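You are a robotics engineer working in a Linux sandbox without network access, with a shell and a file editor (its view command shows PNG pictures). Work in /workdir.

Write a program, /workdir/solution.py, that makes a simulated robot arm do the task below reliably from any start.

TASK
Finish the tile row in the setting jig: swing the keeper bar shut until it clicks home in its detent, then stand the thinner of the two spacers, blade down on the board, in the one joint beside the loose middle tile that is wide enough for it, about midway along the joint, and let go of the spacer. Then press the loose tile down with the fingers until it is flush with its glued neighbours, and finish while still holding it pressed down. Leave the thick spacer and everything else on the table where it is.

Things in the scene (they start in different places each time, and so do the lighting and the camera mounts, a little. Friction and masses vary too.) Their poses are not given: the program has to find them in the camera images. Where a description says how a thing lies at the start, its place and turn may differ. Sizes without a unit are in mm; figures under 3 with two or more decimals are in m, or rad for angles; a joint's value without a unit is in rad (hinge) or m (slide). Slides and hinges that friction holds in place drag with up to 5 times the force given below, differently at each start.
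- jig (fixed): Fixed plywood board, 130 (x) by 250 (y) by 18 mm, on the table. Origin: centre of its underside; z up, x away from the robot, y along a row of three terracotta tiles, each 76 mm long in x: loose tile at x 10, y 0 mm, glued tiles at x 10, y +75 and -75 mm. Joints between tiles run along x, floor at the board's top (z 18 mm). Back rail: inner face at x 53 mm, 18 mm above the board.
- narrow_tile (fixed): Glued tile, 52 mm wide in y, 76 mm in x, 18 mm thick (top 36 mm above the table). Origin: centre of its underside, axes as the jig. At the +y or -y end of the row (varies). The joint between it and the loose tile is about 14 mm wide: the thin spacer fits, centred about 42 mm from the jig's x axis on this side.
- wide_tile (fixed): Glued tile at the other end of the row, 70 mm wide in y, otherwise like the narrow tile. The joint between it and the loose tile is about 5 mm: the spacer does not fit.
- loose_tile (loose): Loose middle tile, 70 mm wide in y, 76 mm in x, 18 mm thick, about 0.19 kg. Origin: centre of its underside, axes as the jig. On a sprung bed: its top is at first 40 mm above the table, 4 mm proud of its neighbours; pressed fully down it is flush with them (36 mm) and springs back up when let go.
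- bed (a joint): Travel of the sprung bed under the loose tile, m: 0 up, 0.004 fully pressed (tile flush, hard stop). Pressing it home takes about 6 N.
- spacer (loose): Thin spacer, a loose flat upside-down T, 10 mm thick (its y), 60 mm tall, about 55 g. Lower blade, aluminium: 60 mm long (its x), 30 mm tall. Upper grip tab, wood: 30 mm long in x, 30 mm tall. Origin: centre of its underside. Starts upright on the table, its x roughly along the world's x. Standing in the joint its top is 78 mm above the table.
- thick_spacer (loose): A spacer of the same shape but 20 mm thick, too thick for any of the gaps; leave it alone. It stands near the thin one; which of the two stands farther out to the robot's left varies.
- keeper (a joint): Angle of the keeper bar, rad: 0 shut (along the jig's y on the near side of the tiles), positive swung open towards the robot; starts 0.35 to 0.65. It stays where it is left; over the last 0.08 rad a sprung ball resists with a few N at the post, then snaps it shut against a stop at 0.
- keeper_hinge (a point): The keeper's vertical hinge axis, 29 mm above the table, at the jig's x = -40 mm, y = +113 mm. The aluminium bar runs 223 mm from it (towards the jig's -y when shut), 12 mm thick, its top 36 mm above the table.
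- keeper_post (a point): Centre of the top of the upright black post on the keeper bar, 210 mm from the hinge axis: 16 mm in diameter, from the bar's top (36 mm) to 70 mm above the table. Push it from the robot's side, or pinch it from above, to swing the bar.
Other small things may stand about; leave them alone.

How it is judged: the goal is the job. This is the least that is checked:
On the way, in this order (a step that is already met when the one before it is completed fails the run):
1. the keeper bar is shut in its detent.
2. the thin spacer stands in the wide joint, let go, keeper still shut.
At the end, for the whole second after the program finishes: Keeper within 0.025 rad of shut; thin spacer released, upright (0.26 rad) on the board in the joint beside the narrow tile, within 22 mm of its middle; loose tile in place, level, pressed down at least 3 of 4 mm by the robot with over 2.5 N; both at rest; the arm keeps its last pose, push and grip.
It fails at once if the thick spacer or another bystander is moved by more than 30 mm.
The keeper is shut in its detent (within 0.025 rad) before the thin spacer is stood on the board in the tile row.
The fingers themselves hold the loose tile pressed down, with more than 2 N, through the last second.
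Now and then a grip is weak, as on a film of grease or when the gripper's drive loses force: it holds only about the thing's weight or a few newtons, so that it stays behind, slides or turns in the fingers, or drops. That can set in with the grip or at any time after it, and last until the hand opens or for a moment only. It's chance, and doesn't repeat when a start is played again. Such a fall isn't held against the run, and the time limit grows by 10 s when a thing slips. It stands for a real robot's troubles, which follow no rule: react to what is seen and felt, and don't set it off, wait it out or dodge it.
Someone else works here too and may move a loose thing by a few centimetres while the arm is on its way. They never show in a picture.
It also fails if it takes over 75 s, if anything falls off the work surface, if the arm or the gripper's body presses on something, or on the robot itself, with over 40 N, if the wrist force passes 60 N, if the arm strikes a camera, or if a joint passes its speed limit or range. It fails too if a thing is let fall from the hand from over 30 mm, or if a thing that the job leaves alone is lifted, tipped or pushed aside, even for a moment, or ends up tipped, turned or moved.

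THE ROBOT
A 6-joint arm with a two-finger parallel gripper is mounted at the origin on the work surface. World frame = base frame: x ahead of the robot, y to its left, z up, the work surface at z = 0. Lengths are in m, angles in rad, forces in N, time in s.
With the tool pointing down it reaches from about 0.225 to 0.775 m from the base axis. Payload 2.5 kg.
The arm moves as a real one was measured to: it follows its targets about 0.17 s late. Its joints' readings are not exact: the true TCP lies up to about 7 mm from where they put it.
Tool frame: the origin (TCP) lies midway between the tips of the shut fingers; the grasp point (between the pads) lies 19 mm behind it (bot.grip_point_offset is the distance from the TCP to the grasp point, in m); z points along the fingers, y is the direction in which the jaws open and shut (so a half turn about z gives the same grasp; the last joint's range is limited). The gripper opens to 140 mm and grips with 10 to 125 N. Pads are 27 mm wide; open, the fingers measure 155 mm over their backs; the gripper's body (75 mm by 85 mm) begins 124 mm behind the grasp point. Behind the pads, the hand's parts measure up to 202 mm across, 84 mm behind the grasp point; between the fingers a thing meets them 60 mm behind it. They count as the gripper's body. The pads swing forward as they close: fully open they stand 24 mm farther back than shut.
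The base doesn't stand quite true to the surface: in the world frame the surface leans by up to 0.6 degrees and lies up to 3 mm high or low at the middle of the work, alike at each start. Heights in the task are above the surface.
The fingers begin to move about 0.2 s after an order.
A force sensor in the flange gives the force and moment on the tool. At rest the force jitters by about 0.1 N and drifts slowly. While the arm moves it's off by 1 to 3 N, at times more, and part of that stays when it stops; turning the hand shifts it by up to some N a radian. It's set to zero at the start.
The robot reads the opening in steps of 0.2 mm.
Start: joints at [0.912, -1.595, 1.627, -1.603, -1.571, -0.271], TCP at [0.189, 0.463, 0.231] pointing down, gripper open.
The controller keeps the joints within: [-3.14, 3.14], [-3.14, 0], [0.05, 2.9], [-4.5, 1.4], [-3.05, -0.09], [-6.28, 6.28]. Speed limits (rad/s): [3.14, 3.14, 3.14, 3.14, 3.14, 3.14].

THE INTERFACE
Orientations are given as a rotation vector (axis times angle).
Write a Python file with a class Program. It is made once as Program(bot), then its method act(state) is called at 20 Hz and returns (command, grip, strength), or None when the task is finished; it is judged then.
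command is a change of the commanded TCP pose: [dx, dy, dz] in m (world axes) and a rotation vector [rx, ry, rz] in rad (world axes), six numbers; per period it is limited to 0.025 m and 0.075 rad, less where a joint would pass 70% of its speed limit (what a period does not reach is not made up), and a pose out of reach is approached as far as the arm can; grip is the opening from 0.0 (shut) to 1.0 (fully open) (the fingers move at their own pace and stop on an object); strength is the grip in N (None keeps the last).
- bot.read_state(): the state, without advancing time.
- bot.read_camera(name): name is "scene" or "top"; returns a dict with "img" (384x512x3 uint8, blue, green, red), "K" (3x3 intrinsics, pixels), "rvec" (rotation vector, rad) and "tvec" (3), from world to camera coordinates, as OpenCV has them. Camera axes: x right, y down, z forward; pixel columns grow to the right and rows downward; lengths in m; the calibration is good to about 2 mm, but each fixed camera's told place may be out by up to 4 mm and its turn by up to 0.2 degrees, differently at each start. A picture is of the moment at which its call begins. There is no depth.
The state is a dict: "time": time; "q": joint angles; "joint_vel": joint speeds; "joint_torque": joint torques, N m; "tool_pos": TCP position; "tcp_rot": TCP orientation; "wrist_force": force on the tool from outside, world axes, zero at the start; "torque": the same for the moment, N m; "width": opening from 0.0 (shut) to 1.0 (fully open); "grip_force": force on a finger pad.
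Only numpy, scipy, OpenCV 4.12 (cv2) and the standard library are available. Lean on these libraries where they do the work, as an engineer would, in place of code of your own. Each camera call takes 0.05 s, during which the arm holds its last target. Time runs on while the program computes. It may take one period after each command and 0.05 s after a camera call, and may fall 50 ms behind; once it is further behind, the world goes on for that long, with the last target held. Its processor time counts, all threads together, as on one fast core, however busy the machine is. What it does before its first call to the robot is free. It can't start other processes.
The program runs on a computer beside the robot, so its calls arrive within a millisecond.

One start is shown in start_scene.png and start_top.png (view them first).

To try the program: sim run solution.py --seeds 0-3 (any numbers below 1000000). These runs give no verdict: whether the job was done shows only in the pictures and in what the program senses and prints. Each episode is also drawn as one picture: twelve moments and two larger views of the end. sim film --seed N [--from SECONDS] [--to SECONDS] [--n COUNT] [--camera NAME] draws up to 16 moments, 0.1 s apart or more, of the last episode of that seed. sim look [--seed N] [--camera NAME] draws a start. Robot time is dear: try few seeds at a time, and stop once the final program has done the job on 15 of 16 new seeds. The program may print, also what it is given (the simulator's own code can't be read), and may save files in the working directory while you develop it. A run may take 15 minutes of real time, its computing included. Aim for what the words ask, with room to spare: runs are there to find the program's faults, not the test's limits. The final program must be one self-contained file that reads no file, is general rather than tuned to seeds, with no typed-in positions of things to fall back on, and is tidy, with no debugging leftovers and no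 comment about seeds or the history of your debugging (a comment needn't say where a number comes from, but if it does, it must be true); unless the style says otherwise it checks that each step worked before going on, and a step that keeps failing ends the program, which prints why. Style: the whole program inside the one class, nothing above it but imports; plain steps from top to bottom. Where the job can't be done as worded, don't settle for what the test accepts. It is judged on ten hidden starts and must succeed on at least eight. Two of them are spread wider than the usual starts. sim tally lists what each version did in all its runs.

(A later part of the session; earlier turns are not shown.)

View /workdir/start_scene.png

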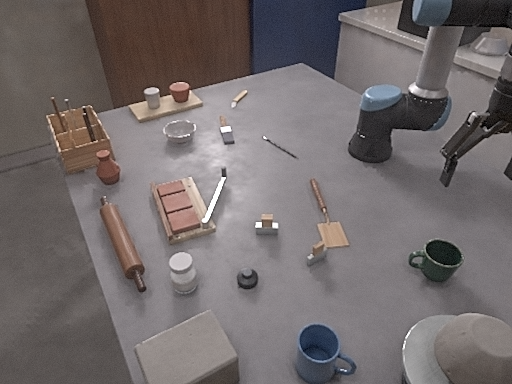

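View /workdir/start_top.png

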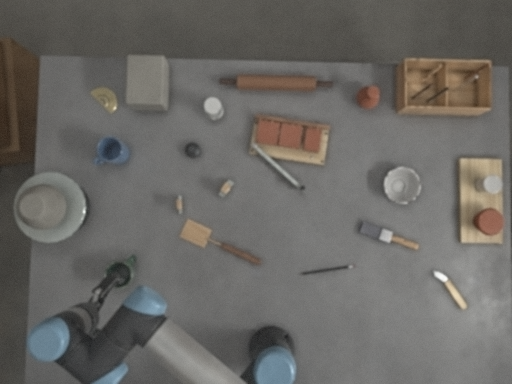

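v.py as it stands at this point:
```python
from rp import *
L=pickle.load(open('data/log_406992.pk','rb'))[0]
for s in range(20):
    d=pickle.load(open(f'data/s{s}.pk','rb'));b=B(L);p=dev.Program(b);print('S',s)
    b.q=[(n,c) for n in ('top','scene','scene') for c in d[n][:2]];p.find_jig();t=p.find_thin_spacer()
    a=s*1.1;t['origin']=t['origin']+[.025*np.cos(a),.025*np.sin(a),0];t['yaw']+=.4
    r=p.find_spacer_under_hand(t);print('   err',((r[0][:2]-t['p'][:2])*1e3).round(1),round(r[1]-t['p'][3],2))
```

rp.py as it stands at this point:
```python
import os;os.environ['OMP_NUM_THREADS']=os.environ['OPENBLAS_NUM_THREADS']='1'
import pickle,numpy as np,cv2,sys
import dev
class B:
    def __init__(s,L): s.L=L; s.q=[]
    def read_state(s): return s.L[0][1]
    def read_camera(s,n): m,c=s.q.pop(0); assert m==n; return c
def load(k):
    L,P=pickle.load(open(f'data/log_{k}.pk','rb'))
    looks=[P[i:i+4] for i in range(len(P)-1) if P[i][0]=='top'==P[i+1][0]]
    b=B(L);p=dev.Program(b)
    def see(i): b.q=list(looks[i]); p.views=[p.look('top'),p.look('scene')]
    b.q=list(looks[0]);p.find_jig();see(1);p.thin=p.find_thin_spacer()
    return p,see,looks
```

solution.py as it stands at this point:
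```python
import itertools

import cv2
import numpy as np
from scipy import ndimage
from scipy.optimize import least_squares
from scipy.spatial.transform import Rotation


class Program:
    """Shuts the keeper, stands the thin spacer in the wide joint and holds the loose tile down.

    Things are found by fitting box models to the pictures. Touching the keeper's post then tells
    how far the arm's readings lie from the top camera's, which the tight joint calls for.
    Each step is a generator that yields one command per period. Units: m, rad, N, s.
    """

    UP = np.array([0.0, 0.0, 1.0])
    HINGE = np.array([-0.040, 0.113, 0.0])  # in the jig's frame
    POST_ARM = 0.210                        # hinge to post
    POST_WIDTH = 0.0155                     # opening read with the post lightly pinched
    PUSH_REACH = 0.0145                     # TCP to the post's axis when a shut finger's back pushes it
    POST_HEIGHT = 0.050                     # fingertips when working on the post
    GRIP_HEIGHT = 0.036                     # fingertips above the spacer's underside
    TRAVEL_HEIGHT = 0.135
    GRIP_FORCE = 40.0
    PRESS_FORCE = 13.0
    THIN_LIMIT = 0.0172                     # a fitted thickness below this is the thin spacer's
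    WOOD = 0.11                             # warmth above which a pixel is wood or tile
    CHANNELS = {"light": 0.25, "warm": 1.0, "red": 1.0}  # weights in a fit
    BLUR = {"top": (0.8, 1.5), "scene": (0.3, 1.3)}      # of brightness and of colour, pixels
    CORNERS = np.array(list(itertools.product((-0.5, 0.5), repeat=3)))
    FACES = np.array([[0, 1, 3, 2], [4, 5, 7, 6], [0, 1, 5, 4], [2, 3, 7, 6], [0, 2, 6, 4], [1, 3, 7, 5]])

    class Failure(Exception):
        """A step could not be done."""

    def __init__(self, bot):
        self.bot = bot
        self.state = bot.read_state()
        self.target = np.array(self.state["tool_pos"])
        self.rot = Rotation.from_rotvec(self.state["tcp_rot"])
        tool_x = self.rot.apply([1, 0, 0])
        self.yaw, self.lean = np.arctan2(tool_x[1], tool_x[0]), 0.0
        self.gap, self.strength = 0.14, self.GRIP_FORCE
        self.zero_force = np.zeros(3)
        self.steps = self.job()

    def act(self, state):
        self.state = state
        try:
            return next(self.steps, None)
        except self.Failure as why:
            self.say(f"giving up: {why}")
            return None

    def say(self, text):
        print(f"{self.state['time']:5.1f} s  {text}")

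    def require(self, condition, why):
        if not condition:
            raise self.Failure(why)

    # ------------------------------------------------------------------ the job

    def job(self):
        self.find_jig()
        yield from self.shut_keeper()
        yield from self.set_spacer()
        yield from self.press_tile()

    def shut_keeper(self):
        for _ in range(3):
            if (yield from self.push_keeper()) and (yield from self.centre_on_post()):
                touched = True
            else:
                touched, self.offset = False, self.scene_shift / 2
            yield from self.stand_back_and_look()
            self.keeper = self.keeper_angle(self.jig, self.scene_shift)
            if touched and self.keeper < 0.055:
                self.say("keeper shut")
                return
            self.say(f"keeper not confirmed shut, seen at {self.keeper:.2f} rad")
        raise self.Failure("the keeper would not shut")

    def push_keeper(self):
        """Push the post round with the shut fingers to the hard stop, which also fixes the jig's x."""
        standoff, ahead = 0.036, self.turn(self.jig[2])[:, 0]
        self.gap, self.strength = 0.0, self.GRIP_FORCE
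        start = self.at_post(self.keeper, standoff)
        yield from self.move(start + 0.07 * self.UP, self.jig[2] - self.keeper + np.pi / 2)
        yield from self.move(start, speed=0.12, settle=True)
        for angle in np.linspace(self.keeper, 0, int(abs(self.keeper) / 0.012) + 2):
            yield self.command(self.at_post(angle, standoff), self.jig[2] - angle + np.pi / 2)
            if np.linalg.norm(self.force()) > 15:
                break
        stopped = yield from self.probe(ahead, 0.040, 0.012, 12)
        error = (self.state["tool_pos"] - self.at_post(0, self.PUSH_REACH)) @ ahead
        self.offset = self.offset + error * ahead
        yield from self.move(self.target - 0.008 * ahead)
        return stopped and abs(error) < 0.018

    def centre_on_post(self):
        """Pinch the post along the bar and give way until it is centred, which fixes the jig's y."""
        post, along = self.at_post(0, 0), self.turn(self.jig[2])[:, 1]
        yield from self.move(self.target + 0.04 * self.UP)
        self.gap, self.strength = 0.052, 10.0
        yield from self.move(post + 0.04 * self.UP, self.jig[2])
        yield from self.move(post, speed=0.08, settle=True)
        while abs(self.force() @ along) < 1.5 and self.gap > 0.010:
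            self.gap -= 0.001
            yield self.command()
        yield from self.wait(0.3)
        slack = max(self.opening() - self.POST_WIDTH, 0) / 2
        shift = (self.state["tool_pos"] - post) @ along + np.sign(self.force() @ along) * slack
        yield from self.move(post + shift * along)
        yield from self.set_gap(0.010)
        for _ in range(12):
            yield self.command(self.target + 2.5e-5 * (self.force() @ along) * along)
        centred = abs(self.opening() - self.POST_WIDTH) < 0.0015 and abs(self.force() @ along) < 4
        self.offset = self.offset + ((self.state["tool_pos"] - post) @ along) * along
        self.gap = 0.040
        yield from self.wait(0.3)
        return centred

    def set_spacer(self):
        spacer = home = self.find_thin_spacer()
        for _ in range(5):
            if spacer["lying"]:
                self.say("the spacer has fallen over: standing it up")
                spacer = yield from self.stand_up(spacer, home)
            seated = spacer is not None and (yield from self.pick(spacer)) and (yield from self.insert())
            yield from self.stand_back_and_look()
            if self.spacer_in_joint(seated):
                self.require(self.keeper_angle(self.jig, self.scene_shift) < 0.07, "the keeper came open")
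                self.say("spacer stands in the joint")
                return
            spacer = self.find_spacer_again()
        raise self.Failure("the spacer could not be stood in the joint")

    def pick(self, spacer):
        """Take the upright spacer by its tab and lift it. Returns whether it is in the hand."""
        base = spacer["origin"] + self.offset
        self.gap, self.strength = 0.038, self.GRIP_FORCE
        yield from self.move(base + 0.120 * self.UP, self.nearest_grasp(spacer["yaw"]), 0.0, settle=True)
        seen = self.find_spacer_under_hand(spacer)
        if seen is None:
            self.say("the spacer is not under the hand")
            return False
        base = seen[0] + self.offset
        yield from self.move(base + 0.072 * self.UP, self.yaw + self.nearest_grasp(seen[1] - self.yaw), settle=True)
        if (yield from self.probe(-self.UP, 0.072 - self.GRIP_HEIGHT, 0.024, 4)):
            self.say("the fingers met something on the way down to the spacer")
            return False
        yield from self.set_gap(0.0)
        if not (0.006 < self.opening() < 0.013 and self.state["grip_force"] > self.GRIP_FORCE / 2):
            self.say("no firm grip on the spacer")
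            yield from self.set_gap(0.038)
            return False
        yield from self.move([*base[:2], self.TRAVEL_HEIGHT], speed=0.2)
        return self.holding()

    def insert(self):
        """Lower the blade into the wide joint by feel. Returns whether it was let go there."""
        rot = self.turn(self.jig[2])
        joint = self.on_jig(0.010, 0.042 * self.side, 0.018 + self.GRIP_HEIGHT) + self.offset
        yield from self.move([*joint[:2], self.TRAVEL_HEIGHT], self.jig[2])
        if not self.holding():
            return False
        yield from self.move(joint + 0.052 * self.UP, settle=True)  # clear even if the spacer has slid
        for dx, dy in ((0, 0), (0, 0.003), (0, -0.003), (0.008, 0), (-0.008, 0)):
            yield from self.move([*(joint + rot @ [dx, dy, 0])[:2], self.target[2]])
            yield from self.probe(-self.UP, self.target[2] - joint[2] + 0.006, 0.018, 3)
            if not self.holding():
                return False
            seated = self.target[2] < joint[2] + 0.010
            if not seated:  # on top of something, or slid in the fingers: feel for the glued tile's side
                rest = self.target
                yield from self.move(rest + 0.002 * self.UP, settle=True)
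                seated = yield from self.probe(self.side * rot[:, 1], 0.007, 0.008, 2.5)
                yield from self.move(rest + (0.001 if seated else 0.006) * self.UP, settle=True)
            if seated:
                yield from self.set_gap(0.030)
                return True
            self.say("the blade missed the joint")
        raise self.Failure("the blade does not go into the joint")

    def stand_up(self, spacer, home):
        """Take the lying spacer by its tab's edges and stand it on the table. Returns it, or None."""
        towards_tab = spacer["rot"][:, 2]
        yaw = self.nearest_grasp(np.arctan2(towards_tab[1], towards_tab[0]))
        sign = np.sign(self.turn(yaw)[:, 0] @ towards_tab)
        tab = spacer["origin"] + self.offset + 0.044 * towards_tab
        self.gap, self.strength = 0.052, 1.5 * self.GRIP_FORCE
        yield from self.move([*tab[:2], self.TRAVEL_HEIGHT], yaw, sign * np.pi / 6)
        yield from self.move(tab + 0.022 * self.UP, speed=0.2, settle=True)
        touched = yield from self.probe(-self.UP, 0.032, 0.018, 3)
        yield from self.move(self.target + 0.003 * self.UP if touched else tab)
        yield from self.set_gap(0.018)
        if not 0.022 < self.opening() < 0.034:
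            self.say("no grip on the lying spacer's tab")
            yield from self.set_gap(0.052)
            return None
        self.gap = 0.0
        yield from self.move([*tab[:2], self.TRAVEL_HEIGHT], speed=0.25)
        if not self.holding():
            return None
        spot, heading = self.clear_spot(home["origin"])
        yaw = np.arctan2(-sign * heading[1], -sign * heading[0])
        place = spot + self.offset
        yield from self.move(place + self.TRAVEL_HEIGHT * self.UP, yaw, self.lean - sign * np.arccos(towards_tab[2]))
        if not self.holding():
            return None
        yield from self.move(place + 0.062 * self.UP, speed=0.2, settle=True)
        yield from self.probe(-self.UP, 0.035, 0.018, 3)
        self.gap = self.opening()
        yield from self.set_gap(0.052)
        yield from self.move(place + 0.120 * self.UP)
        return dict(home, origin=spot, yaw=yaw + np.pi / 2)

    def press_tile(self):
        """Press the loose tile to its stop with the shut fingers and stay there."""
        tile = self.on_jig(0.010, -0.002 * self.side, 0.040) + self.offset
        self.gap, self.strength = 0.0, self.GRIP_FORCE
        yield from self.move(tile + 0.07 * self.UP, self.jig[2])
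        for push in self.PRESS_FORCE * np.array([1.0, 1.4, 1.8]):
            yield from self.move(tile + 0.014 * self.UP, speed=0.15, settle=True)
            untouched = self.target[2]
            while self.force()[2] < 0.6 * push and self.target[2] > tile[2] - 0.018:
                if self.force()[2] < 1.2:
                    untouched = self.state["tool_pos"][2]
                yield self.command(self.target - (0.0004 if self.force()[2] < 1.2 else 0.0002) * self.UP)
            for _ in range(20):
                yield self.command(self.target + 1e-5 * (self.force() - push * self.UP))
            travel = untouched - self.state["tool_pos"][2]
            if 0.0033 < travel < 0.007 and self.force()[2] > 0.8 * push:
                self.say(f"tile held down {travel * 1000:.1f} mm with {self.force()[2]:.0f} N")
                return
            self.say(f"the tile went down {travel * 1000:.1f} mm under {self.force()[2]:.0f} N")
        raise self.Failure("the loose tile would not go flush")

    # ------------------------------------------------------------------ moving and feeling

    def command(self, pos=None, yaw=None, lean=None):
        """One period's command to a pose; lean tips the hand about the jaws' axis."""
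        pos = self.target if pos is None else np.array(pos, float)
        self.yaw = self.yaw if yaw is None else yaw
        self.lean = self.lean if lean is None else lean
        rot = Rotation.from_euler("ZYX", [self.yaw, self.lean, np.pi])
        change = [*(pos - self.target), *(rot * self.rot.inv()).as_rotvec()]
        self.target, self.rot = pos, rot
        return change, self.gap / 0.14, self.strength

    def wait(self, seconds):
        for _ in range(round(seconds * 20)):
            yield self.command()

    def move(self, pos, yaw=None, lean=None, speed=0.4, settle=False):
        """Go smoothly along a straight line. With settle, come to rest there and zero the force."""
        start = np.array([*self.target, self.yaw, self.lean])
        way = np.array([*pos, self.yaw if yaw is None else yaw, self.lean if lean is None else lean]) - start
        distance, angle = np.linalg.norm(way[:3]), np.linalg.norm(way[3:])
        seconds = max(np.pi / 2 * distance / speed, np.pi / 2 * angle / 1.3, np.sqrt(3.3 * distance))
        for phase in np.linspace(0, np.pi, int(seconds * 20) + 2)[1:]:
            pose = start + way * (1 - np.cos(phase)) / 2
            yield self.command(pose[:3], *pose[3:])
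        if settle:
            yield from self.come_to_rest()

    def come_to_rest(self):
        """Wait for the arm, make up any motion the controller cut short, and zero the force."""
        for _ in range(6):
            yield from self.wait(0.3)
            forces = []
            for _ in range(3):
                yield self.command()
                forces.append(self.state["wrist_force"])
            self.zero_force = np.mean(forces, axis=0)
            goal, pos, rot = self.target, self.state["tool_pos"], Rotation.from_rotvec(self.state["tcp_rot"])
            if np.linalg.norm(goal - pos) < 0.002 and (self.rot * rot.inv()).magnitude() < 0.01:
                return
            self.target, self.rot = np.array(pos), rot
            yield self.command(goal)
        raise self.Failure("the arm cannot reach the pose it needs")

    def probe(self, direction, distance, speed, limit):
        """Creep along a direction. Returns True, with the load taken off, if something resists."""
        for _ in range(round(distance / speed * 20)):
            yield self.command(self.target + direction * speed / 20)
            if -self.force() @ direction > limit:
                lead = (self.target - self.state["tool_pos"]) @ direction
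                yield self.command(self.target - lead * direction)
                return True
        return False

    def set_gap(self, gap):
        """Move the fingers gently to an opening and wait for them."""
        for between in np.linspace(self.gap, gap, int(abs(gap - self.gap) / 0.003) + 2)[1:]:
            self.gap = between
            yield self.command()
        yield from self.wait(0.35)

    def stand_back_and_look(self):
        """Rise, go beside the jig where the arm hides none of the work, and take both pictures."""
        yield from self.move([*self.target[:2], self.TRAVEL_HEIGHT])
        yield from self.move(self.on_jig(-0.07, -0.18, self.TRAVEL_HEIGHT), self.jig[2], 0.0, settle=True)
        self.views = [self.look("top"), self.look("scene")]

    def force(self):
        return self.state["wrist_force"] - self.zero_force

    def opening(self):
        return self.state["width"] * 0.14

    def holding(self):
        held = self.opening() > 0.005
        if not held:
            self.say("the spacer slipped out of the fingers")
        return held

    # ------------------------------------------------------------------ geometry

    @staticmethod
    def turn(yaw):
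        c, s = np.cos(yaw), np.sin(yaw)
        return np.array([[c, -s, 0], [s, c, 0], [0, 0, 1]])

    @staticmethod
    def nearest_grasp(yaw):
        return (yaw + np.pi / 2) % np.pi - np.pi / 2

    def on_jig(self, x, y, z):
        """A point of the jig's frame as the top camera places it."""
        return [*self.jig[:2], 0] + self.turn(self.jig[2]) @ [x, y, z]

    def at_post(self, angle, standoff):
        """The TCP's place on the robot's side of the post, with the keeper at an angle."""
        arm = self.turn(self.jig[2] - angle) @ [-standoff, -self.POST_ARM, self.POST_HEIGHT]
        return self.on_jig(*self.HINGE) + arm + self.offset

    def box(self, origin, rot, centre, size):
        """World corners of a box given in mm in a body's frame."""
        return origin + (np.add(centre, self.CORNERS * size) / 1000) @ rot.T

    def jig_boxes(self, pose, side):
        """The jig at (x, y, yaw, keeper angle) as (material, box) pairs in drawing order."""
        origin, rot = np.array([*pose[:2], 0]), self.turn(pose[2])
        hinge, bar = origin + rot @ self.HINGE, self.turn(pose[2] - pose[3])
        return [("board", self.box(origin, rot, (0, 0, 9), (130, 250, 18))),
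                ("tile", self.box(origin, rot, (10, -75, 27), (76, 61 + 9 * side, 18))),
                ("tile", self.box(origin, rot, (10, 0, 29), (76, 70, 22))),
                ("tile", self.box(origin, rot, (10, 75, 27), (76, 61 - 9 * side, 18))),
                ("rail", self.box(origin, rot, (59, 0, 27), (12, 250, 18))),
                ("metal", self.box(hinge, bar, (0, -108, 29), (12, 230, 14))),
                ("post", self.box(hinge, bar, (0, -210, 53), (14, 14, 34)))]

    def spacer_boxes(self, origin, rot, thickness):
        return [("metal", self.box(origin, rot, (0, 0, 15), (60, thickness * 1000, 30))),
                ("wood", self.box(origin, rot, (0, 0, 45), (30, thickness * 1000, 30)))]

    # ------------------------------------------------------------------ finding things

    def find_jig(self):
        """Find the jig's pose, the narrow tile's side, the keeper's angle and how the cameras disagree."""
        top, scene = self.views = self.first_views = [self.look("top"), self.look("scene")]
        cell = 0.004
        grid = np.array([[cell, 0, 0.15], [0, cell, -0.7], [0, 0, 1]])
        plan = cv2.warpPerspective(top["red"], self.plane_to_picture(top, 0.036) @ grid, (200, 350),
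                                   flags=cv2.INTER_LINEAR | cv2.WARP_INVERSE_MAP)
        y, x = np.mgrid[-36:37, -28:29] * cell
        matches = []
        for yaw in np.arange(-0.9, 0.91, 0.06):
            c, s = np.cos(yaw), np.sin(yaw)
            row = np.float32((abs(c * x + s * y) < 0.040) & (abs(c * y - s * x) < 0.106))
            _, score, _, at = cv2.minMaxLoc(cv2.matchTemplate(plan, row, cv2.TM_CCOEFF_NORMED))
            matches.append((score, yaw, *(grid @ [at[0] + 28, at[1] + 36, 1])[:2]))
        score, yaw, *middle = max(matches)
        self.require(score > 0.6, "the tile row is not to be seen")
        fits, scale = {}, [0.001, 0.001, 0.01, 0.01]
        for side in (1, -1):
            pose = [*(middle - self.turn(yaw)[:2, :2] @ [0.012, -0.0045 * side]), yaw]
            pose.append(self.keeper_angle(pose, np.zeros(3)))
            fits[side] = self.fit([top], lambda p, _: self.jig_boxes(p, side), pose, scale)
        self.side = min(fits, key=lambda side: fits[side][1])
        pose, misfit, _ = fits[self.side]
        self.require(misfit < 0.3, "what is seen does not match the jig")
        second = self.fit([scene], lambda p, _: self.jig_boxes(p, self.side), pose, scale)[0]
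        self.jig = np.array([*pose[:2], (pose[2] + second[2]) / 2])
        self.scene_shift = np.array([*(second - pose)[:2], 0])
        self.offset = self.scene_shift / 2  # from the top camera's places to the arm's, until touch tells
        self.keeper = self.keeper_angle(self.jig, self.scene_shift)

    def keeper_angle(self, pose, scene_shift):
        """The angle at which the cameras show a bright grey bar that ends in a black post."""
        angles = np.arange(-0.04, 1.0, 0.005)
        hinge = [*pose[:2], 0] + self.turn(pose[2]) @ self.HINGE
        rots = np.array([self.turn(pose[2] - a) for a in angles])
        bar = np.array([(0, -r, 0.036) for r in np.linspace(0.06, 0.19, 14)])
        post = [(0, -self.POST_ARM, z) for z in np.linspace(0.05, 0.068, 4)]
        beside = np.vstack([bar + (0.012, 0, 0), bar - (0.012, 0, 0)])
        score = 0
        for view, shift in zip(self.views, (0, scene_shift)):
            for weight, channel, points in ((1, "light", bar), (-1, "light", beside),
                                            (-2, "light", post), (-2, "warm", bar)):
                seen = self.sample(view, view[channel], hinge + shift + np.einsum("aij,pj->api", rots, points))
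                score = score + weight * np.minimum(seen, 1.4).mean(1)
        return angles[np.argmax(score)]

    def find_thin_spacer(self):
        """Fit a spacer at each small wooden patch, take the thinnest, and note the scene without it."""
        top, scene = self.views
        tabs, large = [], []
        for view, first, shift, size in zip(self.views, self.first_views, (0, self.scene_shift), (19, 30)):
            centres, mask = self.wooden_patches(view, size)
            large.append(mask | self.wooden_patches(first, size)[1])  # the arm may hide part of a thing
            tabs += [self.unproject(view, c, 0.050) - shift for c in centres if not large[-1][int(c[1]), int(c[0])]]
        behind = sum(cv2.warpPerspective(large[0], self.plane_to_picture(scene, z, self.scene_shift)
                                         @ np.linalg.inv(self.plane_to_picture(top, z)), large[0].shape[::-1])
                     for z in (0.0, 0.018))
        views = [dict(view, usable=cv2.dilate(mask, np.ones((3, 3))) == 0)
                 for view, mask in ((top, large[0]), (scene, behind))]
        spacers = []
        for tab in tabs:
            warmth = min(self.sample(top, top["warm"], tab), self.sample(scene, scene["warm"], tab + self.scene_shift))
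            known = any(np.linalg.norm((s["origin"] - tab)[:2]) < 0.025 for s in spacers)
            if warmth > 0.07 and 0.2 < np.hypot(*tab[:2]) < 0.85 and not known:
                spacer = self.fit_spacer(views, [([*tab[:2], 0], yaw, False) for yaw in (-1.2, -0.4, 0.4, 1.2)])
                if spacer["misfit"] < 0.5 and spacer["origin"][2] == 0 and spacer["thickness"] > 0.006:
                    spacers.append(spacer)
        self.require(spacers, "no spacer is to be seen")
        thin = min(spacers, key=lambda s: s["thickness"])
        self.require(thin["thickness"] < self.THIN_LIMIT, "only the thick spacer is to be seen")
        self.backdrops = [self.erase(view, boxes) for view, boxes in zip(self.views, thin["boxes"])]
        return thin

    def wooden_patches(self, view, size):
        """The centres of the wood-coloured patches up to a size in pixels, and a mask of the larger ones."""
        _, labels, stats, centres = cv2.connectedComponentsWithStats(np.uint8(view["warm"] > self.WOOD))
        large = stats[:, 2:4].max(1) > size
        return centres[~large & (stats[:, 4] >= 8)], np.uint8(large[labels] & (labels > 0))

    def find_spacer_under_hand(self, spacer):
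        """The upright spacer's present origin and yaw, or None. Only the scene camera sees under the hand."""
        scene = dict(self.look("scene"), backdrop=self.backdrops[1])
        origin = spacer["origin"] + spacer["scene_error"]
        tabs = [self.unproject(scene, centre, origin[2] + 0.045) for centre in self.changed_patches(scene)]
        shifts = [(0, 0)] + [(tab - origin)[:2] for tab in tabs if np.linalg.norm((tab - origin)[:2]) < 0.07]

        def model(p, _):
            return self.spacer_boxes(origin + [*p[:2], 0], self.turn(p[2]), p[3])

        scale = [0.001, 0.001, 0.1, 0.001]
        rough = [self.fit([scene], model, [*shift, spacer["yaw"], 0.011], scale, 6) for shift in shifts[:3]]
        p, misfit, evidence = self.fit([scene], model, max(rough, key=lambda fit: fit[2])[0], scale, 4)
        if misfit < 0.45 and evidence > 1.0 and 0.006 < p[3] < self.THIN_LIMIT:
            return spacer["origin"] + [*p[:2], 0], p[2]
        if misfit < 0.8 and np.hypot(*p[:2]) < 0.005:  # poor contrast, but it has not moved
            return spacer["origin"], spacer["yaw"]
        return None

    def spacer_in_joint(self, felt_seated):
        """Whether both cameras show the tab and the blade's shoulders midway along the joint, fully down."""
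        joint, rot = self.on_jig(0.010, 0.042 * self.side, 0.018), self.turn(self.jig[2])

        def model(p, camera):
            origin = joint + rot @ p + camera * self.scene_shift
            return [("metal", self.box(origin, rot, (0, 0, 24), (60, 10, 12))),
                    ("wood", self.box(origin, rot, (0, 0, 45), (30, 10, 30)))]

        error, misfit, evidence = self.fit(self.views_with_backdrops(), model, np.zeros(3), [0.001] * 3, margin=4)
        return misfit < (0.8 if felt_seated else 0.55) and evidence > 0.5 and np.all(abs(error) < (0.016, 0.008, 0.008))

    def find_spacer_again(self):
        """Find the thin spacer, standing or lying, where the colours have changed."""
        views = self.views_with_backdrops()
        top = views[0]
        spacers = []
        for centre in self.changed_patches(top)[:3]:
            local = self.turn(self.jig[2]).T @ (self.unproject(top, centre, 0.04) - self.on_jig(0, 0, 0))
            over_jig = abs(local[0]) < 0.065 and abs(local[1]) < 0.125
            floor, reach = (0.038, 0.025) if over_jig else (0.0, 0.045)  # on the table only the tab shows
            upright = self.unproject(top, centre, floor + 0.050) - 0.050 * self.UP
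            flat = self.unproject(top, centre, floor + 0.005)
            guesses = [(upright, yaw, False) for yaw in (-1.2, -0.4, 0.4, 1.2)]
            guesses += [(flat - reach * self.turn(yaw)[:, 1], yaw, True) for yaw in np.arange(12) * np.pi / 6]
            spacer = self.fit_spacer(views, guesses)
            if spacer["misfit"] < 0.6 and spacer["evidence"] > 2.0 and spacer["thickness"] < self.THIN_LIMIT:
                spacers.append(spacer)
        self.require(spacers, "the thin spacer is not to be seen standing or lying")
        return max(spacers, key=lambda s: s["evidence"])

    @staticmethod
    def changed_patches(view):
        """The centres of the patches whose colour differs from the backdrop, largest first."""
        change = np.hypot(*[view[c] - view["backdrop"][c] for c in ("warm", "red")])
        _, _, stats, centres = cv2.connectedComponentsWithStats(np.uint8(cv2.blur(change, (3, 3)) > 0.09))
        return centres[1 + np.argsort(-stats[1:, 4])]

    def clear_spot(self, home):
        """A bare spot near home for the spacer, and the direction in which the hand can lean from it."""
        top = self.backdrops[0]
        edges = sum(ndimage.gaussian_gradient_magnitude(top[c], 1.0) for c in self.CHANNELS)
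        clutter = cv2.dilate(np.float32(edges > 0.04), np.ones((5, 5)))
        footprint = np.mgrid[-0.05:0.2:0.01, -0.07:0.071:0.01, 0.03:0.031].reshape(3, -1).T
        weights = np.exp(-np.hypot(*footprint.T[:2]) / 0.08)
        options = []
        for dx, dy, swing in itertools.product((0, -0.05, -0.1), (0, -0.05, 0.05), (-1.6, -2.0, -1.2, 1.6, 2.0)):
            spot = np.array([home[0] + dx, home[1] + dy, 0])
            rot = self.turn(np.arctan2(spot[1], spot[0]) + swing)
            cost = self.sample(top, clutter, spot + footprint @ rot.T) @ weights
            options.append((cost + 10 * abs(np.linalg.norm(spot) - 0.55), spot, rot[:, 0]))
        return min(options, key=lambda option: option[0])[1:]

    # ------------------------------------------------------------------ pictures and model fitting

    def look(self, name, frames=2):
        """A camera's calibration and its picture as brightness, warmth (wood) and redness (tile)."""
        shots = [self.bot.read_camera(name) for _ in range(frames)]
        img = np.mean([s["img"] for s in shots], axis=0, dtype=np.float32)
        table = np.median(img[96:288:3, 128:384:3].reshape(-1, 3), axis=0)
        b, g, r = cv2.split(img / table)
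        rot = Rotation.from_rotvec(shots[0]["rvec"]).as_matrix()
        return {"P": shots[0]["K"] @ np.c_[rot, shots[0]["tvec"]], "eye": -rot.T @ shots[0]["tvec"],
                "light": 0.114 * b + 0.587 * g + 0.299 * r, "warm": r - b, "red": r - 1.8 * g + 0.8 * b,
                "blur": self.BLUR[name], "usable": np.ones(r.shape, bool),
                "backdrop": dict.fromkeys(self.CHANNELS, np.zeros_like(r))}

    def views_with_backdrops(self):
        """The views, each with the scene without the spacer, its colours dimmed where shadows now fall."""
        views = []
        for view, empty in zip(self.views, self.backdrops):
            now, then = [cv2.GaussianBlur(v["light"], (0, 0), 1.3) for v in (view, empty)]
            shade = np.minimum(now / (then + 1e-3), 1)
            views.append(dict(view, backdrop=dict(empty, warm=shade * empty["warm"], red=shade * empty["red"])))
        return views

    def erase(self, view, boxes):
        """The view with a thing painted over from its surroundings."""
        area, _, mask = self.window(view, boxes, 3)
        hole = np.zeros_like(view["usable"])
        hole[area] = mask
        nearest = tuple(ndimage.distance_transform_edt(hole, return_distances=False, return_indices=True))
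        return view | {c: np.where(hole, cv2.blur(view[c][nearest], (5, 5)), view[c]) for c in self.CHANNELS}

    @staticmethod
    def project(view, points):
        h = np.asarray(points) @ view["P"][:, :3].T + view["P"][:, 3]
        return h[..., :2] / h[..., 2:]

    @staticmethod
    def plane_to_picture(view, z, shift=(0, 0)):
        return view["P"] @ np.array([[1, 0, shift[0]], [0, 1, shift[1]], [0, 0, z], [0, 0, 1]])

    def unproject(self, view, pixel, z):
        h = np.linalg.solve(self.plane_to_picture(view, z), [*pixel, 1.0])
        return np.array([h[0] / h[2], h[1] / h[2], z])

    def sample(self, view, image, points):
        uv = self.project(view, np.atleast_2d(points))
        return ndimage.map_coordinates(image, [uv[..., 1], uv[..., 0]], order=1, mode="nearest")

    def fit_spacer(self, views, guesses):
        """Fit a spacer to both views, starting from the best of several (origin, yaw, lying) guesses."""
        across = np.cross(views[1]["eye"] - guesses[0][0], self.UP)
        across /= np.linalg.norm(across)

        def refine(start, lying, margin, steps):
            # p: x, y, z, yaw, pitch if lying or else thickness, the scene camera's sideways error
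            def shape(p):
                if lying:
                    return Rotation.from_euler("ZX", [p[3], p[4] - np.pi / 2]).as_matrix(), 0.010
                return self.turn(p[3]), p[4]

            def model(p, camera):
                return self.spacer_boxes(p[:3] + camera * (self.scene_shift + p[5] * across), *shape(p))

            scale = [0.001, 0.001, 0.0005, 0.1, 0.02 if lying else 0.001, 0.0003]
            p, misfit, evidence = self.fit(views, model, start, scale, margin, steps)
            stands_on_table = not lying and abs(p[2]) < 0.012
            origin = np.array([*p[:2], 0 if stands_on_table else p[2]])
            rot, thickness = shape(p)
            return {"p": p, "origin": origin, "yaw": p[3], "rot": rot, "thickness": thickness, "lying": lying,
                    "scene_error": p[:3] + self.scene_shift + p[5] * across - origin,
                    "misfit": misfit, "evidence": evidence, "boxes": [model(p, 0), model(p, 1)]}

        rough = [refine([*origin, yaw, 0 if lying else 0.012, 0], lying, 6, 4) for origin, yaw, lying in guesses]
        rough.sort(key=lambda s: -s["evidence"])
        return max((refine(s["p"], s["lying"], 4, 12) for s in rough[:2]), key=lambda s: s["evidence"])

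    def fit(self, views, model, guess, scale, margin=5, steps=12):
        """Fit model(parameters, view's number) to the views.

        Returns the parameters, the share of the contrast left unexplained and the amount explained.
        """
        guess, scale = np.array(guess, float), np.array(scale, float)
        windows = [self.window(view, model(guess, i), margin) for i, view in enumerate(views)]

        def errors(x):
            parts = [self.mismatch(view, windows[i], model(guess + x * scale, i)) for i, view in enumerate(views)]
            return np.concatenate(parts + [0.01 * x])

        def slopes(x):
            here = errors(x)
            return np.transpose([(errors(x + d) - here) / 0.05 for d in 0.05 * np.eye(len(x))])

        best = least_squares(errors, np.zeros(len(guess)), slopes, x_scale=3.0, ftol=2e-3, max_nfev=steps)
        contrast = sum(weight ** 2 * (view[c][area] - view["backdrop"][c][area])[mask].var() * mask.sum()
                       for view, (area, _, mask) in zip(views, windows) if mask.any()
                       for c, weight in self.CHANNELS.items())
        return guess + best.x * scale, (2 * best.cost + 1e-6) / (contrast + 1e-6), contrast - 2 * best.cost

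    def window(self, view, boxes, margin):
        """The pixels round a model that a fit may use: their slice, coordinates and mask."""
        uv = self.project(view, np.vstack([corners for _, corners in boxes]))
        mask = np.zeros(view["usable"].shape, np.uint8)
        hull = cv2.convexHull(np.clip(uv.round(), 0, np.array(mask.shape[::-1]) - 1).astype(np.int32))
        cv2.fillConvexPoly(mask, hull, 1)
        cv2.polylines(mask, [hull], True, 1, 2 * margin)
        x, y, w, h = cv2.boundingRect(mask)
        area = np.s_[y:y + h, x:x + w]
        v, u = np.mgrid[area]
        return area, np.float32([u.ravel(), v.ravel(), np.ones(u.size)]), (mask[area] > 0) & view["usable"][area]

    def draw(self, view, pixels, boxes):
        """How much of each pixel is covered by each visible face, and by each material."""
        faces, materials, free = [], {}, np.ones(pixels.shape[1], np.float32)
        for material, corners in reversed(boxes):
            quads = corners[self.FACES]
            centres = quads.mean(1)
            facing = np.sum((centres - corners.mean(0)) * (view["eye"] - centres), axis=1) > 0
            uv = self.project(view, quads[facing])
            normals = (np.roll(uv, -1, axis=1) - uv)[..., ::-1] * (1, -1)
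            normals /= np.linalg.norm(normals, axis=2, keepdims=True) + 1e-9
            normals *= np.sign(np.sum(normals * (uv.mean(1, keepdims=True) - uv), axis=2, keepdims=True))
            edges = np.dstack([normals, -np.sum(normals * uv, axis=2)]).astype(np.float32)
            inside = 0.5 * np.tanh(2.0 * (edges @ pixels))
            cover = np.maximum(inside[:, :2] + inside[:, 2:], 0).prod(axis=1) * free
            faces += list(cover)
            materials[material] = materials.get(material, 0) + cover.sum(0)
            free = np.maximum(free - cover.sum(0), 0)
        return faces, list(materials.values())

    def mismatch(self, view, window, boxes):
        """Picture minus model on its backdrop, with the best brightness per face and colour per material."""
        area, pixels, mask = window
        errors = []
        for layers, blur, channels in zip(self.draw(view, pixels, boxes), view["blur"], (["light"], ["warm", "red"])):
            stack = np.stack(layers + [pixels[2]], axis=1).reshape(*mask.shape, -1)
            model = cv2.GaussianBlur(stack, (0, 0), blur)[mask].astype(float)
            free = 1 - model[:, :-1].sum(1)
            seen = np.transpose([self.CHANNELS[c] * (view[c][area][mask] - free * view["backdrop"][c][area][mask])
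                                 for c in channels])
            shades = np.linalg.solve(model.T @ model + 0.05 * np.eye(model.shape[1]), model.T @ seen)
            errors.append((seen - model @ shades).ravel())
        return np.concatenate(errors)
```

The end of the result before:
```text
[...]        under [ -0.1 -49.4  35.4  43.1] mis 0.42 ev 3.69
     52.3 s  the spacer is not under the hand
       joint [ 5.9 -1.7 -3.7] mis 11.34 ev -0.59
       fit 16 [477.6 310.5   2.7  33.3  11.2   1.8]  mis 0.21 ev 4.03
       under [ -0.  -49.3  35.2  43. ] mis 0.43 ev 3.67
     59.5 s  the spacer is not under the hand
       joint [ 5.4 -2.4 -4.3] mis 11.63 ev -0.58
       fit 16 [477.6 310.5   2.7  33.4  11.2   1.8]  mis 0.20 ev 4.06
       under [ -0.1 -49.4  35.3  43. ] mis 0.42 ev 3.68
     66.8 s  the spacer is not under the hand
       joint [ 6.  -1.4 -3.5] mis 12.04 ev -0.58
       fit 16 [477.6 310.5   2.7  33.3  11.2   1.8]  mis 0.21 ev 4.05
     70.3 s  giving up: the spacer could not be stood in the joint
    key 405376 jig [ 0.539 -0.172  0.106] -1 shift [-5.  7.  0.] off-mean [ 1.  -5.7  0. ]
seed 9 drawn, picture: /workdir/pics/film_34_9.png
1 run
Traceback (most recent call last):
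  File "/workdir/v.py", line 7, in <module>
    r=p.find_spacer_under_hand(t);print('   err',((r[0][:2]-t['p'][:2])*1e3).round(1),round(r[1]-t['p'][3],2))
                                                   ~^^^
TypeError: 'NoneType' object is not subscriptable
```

```bash
cd /workdir; python3 - <<'E'
t=open('solution.py').read()
def rep(a,b):
    global t
    assert t.count(a)==1,(t.count(a),a); t=t.replace(a,b)
def sub(a,b,new):
    global t
    t=t[:t.index("    def "+a)]+new+"\n"+t[t.index("    def "+b):]
sub("find_spacer_under_hand","spacer_in_joint",'''    def find_spacer_under_hand(self, spacer):
        """The upright spacer's present origin and yaw, or None. Only the scene camera sees under the hand."""
        scene = self.with_backdrop(self.look("scene"), self.backdrops[1])
        origin = spacer["origin"] + spacer["scene_error"]
        new_wood = self.patches(scene["warm"] - self.backdrops[1]["warm"], 0.06)
        shifts = [(self.unproject(scene, centre, origin[2] + 0.045) - origin)[:2] for centre in new_wood]

        def model(p, _):
            return self.spacer_boxes(origin + [*p[:2], 0], self.turn(p[2]), p[3])

        best, most = None, 1.0
        for shift in [(0, 0)] + [s for s in shifts if np.linalg.norm(s) < 0.07][:2]:
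            p = [*shift, spacer["yaw"], 0.011]
            for margin in (4, 3):
                p, misfit, evidence = self.fit([scene], model, p, [0.001, 0.001, 0.1, 0.0002], margin)
            wooden = self.sample(scene, scene["warm"], origin + [*p[:2], 0.050]) > 0.07
            if wooden and misfit < 0.45 and evidence > most and 0.006 < p[3] < self.THIN_LIMIT:
                best, most = (spacer["origin"] + [*p[:2], 0], p[2]), evidence
        return best
''')
a=t.index("    @staticmethod\n    def changed_patches");b=t.index("    def clear_spot")
t=t[:a]+'''    @staticmethod
    def patches(image, level):
        """The centres of the patches above a level, largest first."""
        _, _, stats, centres = cv2.connectedComponentsWithStats(np.uint8(cv2.blur(image, (3, 3)) > level))
        return centres[1 + np.argsort(-stats[1:, 4])]

'''+t[b:]
rep('''        spacers = []
        for centre in self.changed_patches(top)[:3]:''','''        change = np.hypot(*[top[c] - top["backdrop"][c] for c in ("warm", "red")])
        spacers = []
        for centre in self.patches(change, 0.09)[:3]:''')
sub("views_with_backdrops","erase",'''    def with_backdrop(self, view, empty):
        """The view together with the scene without the spacer, its colours dimmed where shadows now fall."""
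        now, then = [cv2.GaussianBlur(v["light"], (0, 0), view["blur"][1]) for v in (view, empty)]
        shade = np.minimum(now / (then + 1e-3), 1)
        return dict(view, backdrop=dict(empty, warm=shade * empty["warm"], red=shade * empty["red"]))

    def views_with_backdrops(self):
        return [self.with_backdrop(view, empty) for view, empty in zip(self.views, self.backdrops)]
''')
rep('''        if seen is None:
            self.say("the spacer is not under the hand")
            return False
        base = seen[0] + self.offset
        yield from self.move(base + 0.072 * self.UP, self.yaw + self.nearest_grasp(seen[1] - self.yaw), settle=True)''',
'''        if seen is None and not seen_twice:
            self.say("the spacer is not to be seen under the hand")
            return False
        origin, yaw = seen or (spacer["origin"], spacer["yaw"])
        base = origin + self.offset
        yield from self.move(base + 0.072 * self.UP, self.yaw + self.nearest_grasp(yaw - self.yaw), settle=True)''')
rep("def pick(self, spacer):","def pick(self, spacer, seen_twice):")
rep('''        for _ in range(5):
''','''        seen_twice = False  # two looks running, with both cameras, have shown it in the same place
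        for _ in range(5):
''')
rep('''            seated = spacer is not None and (yield from self.pick(spacer)) and (yield from self.insert())
''','''            in_hand = spacer is not None and (yield from self.pick(spacer, seen_twice))
            seated = in_hand and (yield from self.insert())
''')
rep('''            spacer = self.find_spacer_again()
''','''            before, spacer = spacer, self.find_spacer_again()
            seen_twice = before is not None and np.linalg.norm(spacer["origin"] - before["origin"]) < 0.008
''')
rep('''if spacer["misfit"] < 0.5 and spacer["origin"][2] == 0 and spacer["thickness"] > 0.006:''','''if spacer["misfit"] < 0.5 and spacer["evidence"] > 2.0 and spacer["origin"][2] == 0:''')
rep('''        thin = min(spacers, key=lambda s: s["thickness"])''','''        pair = sorted(spacers, key=lambda s: s["evidence"])[-2:]
        thin = min(pair, key=lambda s: s["thickness"])''')
rep("take the thinnest,","take the thinner one,")
rep('''        return misfit < (0.8 if felt_seated else 0.55) and evidence > 0.5 and np.all(abs(error) < (0.016, 0.008, 0.008))''',
'''        worst, play = (0.8, 0.009) if felt_seated else (0.55, 0.0055)
        return misfit < worst and evidence > 0.5 and np.all(abs(error) < (0.016, play, play))''')
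open('solution.py','w').write(t)
E
cat > mk.sh <<'E'
(sed 's/^            if wooden and/            print("   under",(p*[1e3,1e3,57.3,1e3]).round(1),wooden,"mis %.2f ev %.2f"%(misfit,evidence))\n&/; s/^        return misfit < wo/        print("   joint",(error*1e3).round(1),"mis %.2f ev %.2f"%(misfit,evidence))\n&/' solution.py; cat devtail.txt $1) > dev.py
E
sh mk.sh; python3 v.py | grep -v 'keeper\|fit' | tr -d '\n' | sed 's/S /\n/g; s/  */ /g'; echo
cat > w.py <<'E'
from rp import *
p,see,looks=load(405376);see(3);s=p.find_spacer_again()
P=pickle.load(open('data/log_405376.pk','rb'))[1]
p.bot.b.q=P[-6:-4];print(p.find_spacer_under_hand(s))
r=[]
def c(v,im,x):
    u=p.project(v,x).round().astype(int);r.append(cv2.resize(im[u[1]-45:u[1]+45,u[0]-45:u[0]+45],None,fx=4,fy=4,interpolation=2))
c(p.views[1],P[-5][1]['img'],s['origin']);c(p.views[1],P[-1][1]['img'],s['origin'])
for k in (416939,428292):
    p,see,looks=load(k);see(2);print(p.spacer_in_joint(False));c(p.views[1],looks[2][2][1]['img'],p.on_jig(0,0,.03))
cv2.imwrite('a.png',np.hstack(r))
E
python3 w.py
```

View /workdir/a.png

```text

0 under [-25.3 -0.3 -7.6 11.3] [ True] mis 0.07 ev 4.22 under [-25.3 -0.3 -7.7 11.5] [ True] mis 0.07 ev 4.37 err [-0.3 -0.3] 0.02
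1 under [-11.4 -22.3 18.8 10.3] [ True] mis 0.07 ev 5.34 under [-11.4 -22.3 18.8 10.2] [ True] mis 0.07 ev 5.38 err [-0.1 -0. ] -0.01
2 under [ 1.4 10.4 -0.5 14.4] [False] mis 0.88 ev 0.58 under [ 14.7 -20.2 -26.9 10.6] [ True] mis 0.04 ev 8.31 err [-0. -0.] 0.02
3 under [ 10.6 -20.1 -68.5 1.1] [False] mis 0.47 ev 2.66 under [ 24.6 3.6 -46.7 11.6] [ True] mis 0.09 ev 5.06 err [-0.1 -0.4] 0.04
4 under [ 6.1 13.9 32. 2.8] [ True] mis 0.52 ev 2.38 under [ 7.5 23.7 -0.5 11. ] [ True] mis 0.11 ev 5.01 err [-0.1 -0.1] 0.0
5 under [17.4 12.8 21.4 12.7] [False] mis 0.80 ev 0.80 under [-17.7 17.6 8.9 9.8] [ True] mis 0.13 ev 5.16 err [ 0. -0.] -0.0
6 under [-23.9 -7.9 0.2 11. ] [ True] mis 0.07 ev 4.94 under [-23.9 -7.9 0.2 11.1] [ True] mis 0.07 ev 5.01 err [-0.1 -0.2] 0.01
7 under [12.3 9.9 -7.6 10.6] [False] mis 0.89 ev 0.11 under [ -3.4 -23.9 -6.4 9.7] [ True] mis 0.13 ev 3.65 err [0.4 0.8] -0.01
8 under [-1.5 0.1 34.6 10.6] [False] mis 1.01 ev -0.00 under [ 20.1 -14.8 13.5 10.3] [ True] mis 0.09 ev 4.17 err [-0.1 -0.2] 0.02
9 under [ 22. 10.9 -23.1 11.7] [ True] mis 0.14 ev 5.98 under [ 22. 10.8 -23.1 11.9] [ True] mis 0.14 ev 5.99 err [-0.2 -0.6] 0.04
10 under [ -5.9 17.9 -12.7 -0.3] [ True] mis 0.32 ev 4.65 under [ -0.3 24.9 -25.4 11.7] [ True] mis 0.08 ev 7.22 err [-0.2 -0.1] 0.02
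11 under [16.8 -2.9 26. 16.2] [False] mis 0.92 ev 0.13 under [-22.5 11.3 5.8 10.5] [ True] mis 0.07 ev 5.03 err [-0.2 0. ] 0.0
12 under [-20.2 -14.8 -3.1 9.4] [ True] mis 0.09 ev 5.22 under [-20.2 -14.8 -3.1 9.6] [ True] mis 0.09 ev 5.30 err [-0.1 0. ] -0.0
13 under [ 1.5 -25.2 -6.5 14.9] [ True] mis 0.39 ev 4.01 under [ 4. -24.7 -29.2 13.5] [ True] mis 0.10 ev 5.94 err [-0. 0.] 0.0
14 under [ 7.1 6.3 47.8 12. ] [False] mis 0.87 ev 0.16 under [23.5 -8.9 34. 10.1] [ True] mis 0.66 ev 1.42
   keeper 0.575
   fit 4 [523.5 432.1   2.4  29.   20.1   2. ]  mis 0.09 ev 12.29
   fit 4 [478.8 259.2   0.8 -25.   11.6   1.2]  mis 0.14 ev 7.55
   fit 16 [477.6 310.4   2.7  33.1  11.3   1.7]  mis 0.20 ev 4.05
   under [ 0.1 -0.3 34.1 10.8] [ True] mis 0.26 ev 2.72
   under [ 0.1 -0.3 34.1 10.8] [ True] mis 0.26 ev 2.72
(array([0.4777472 , 0.31016437, 0.        ]), np.float64(0.5952421619070214))
   keeper 0.570
   fit 4 [622.5 313.7  -0.4  -2.9  10.4   0.6]  mis 0.15 ev 8.82
   fit 4 [596.8 435.4  -1.1 -33.7  20.3   0.7]  mis 0.09 ev 17.67
   joint [ -7.9 -12.    2.9] mis 0.21 ev 24.58
False
   keeper 0.505
   fit 4 [561.6 227.4  -0.7 -22.6  21.8   1.5]  mis 0.10 ev 14.33
   fit 4 [424.7 398.8  -3.3  12.5  11.6   2.1]  mis 0.11 ev 7.19
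   joint [12.5  3.2  1.2] mis 0.24 ev 7.63
True
Traceback (most recent call last):
  File "/workdir/v.py", line 7, in <module>
    r=p.find_spacer_under_hand(t);print('   err',((r[0][:2]-t['p'][:2])*1e3).round(1),round(r[1]-t['p'][3],2))
                                                   ~^^^
TypeError: 'NoneType' object is not subscriptable
```

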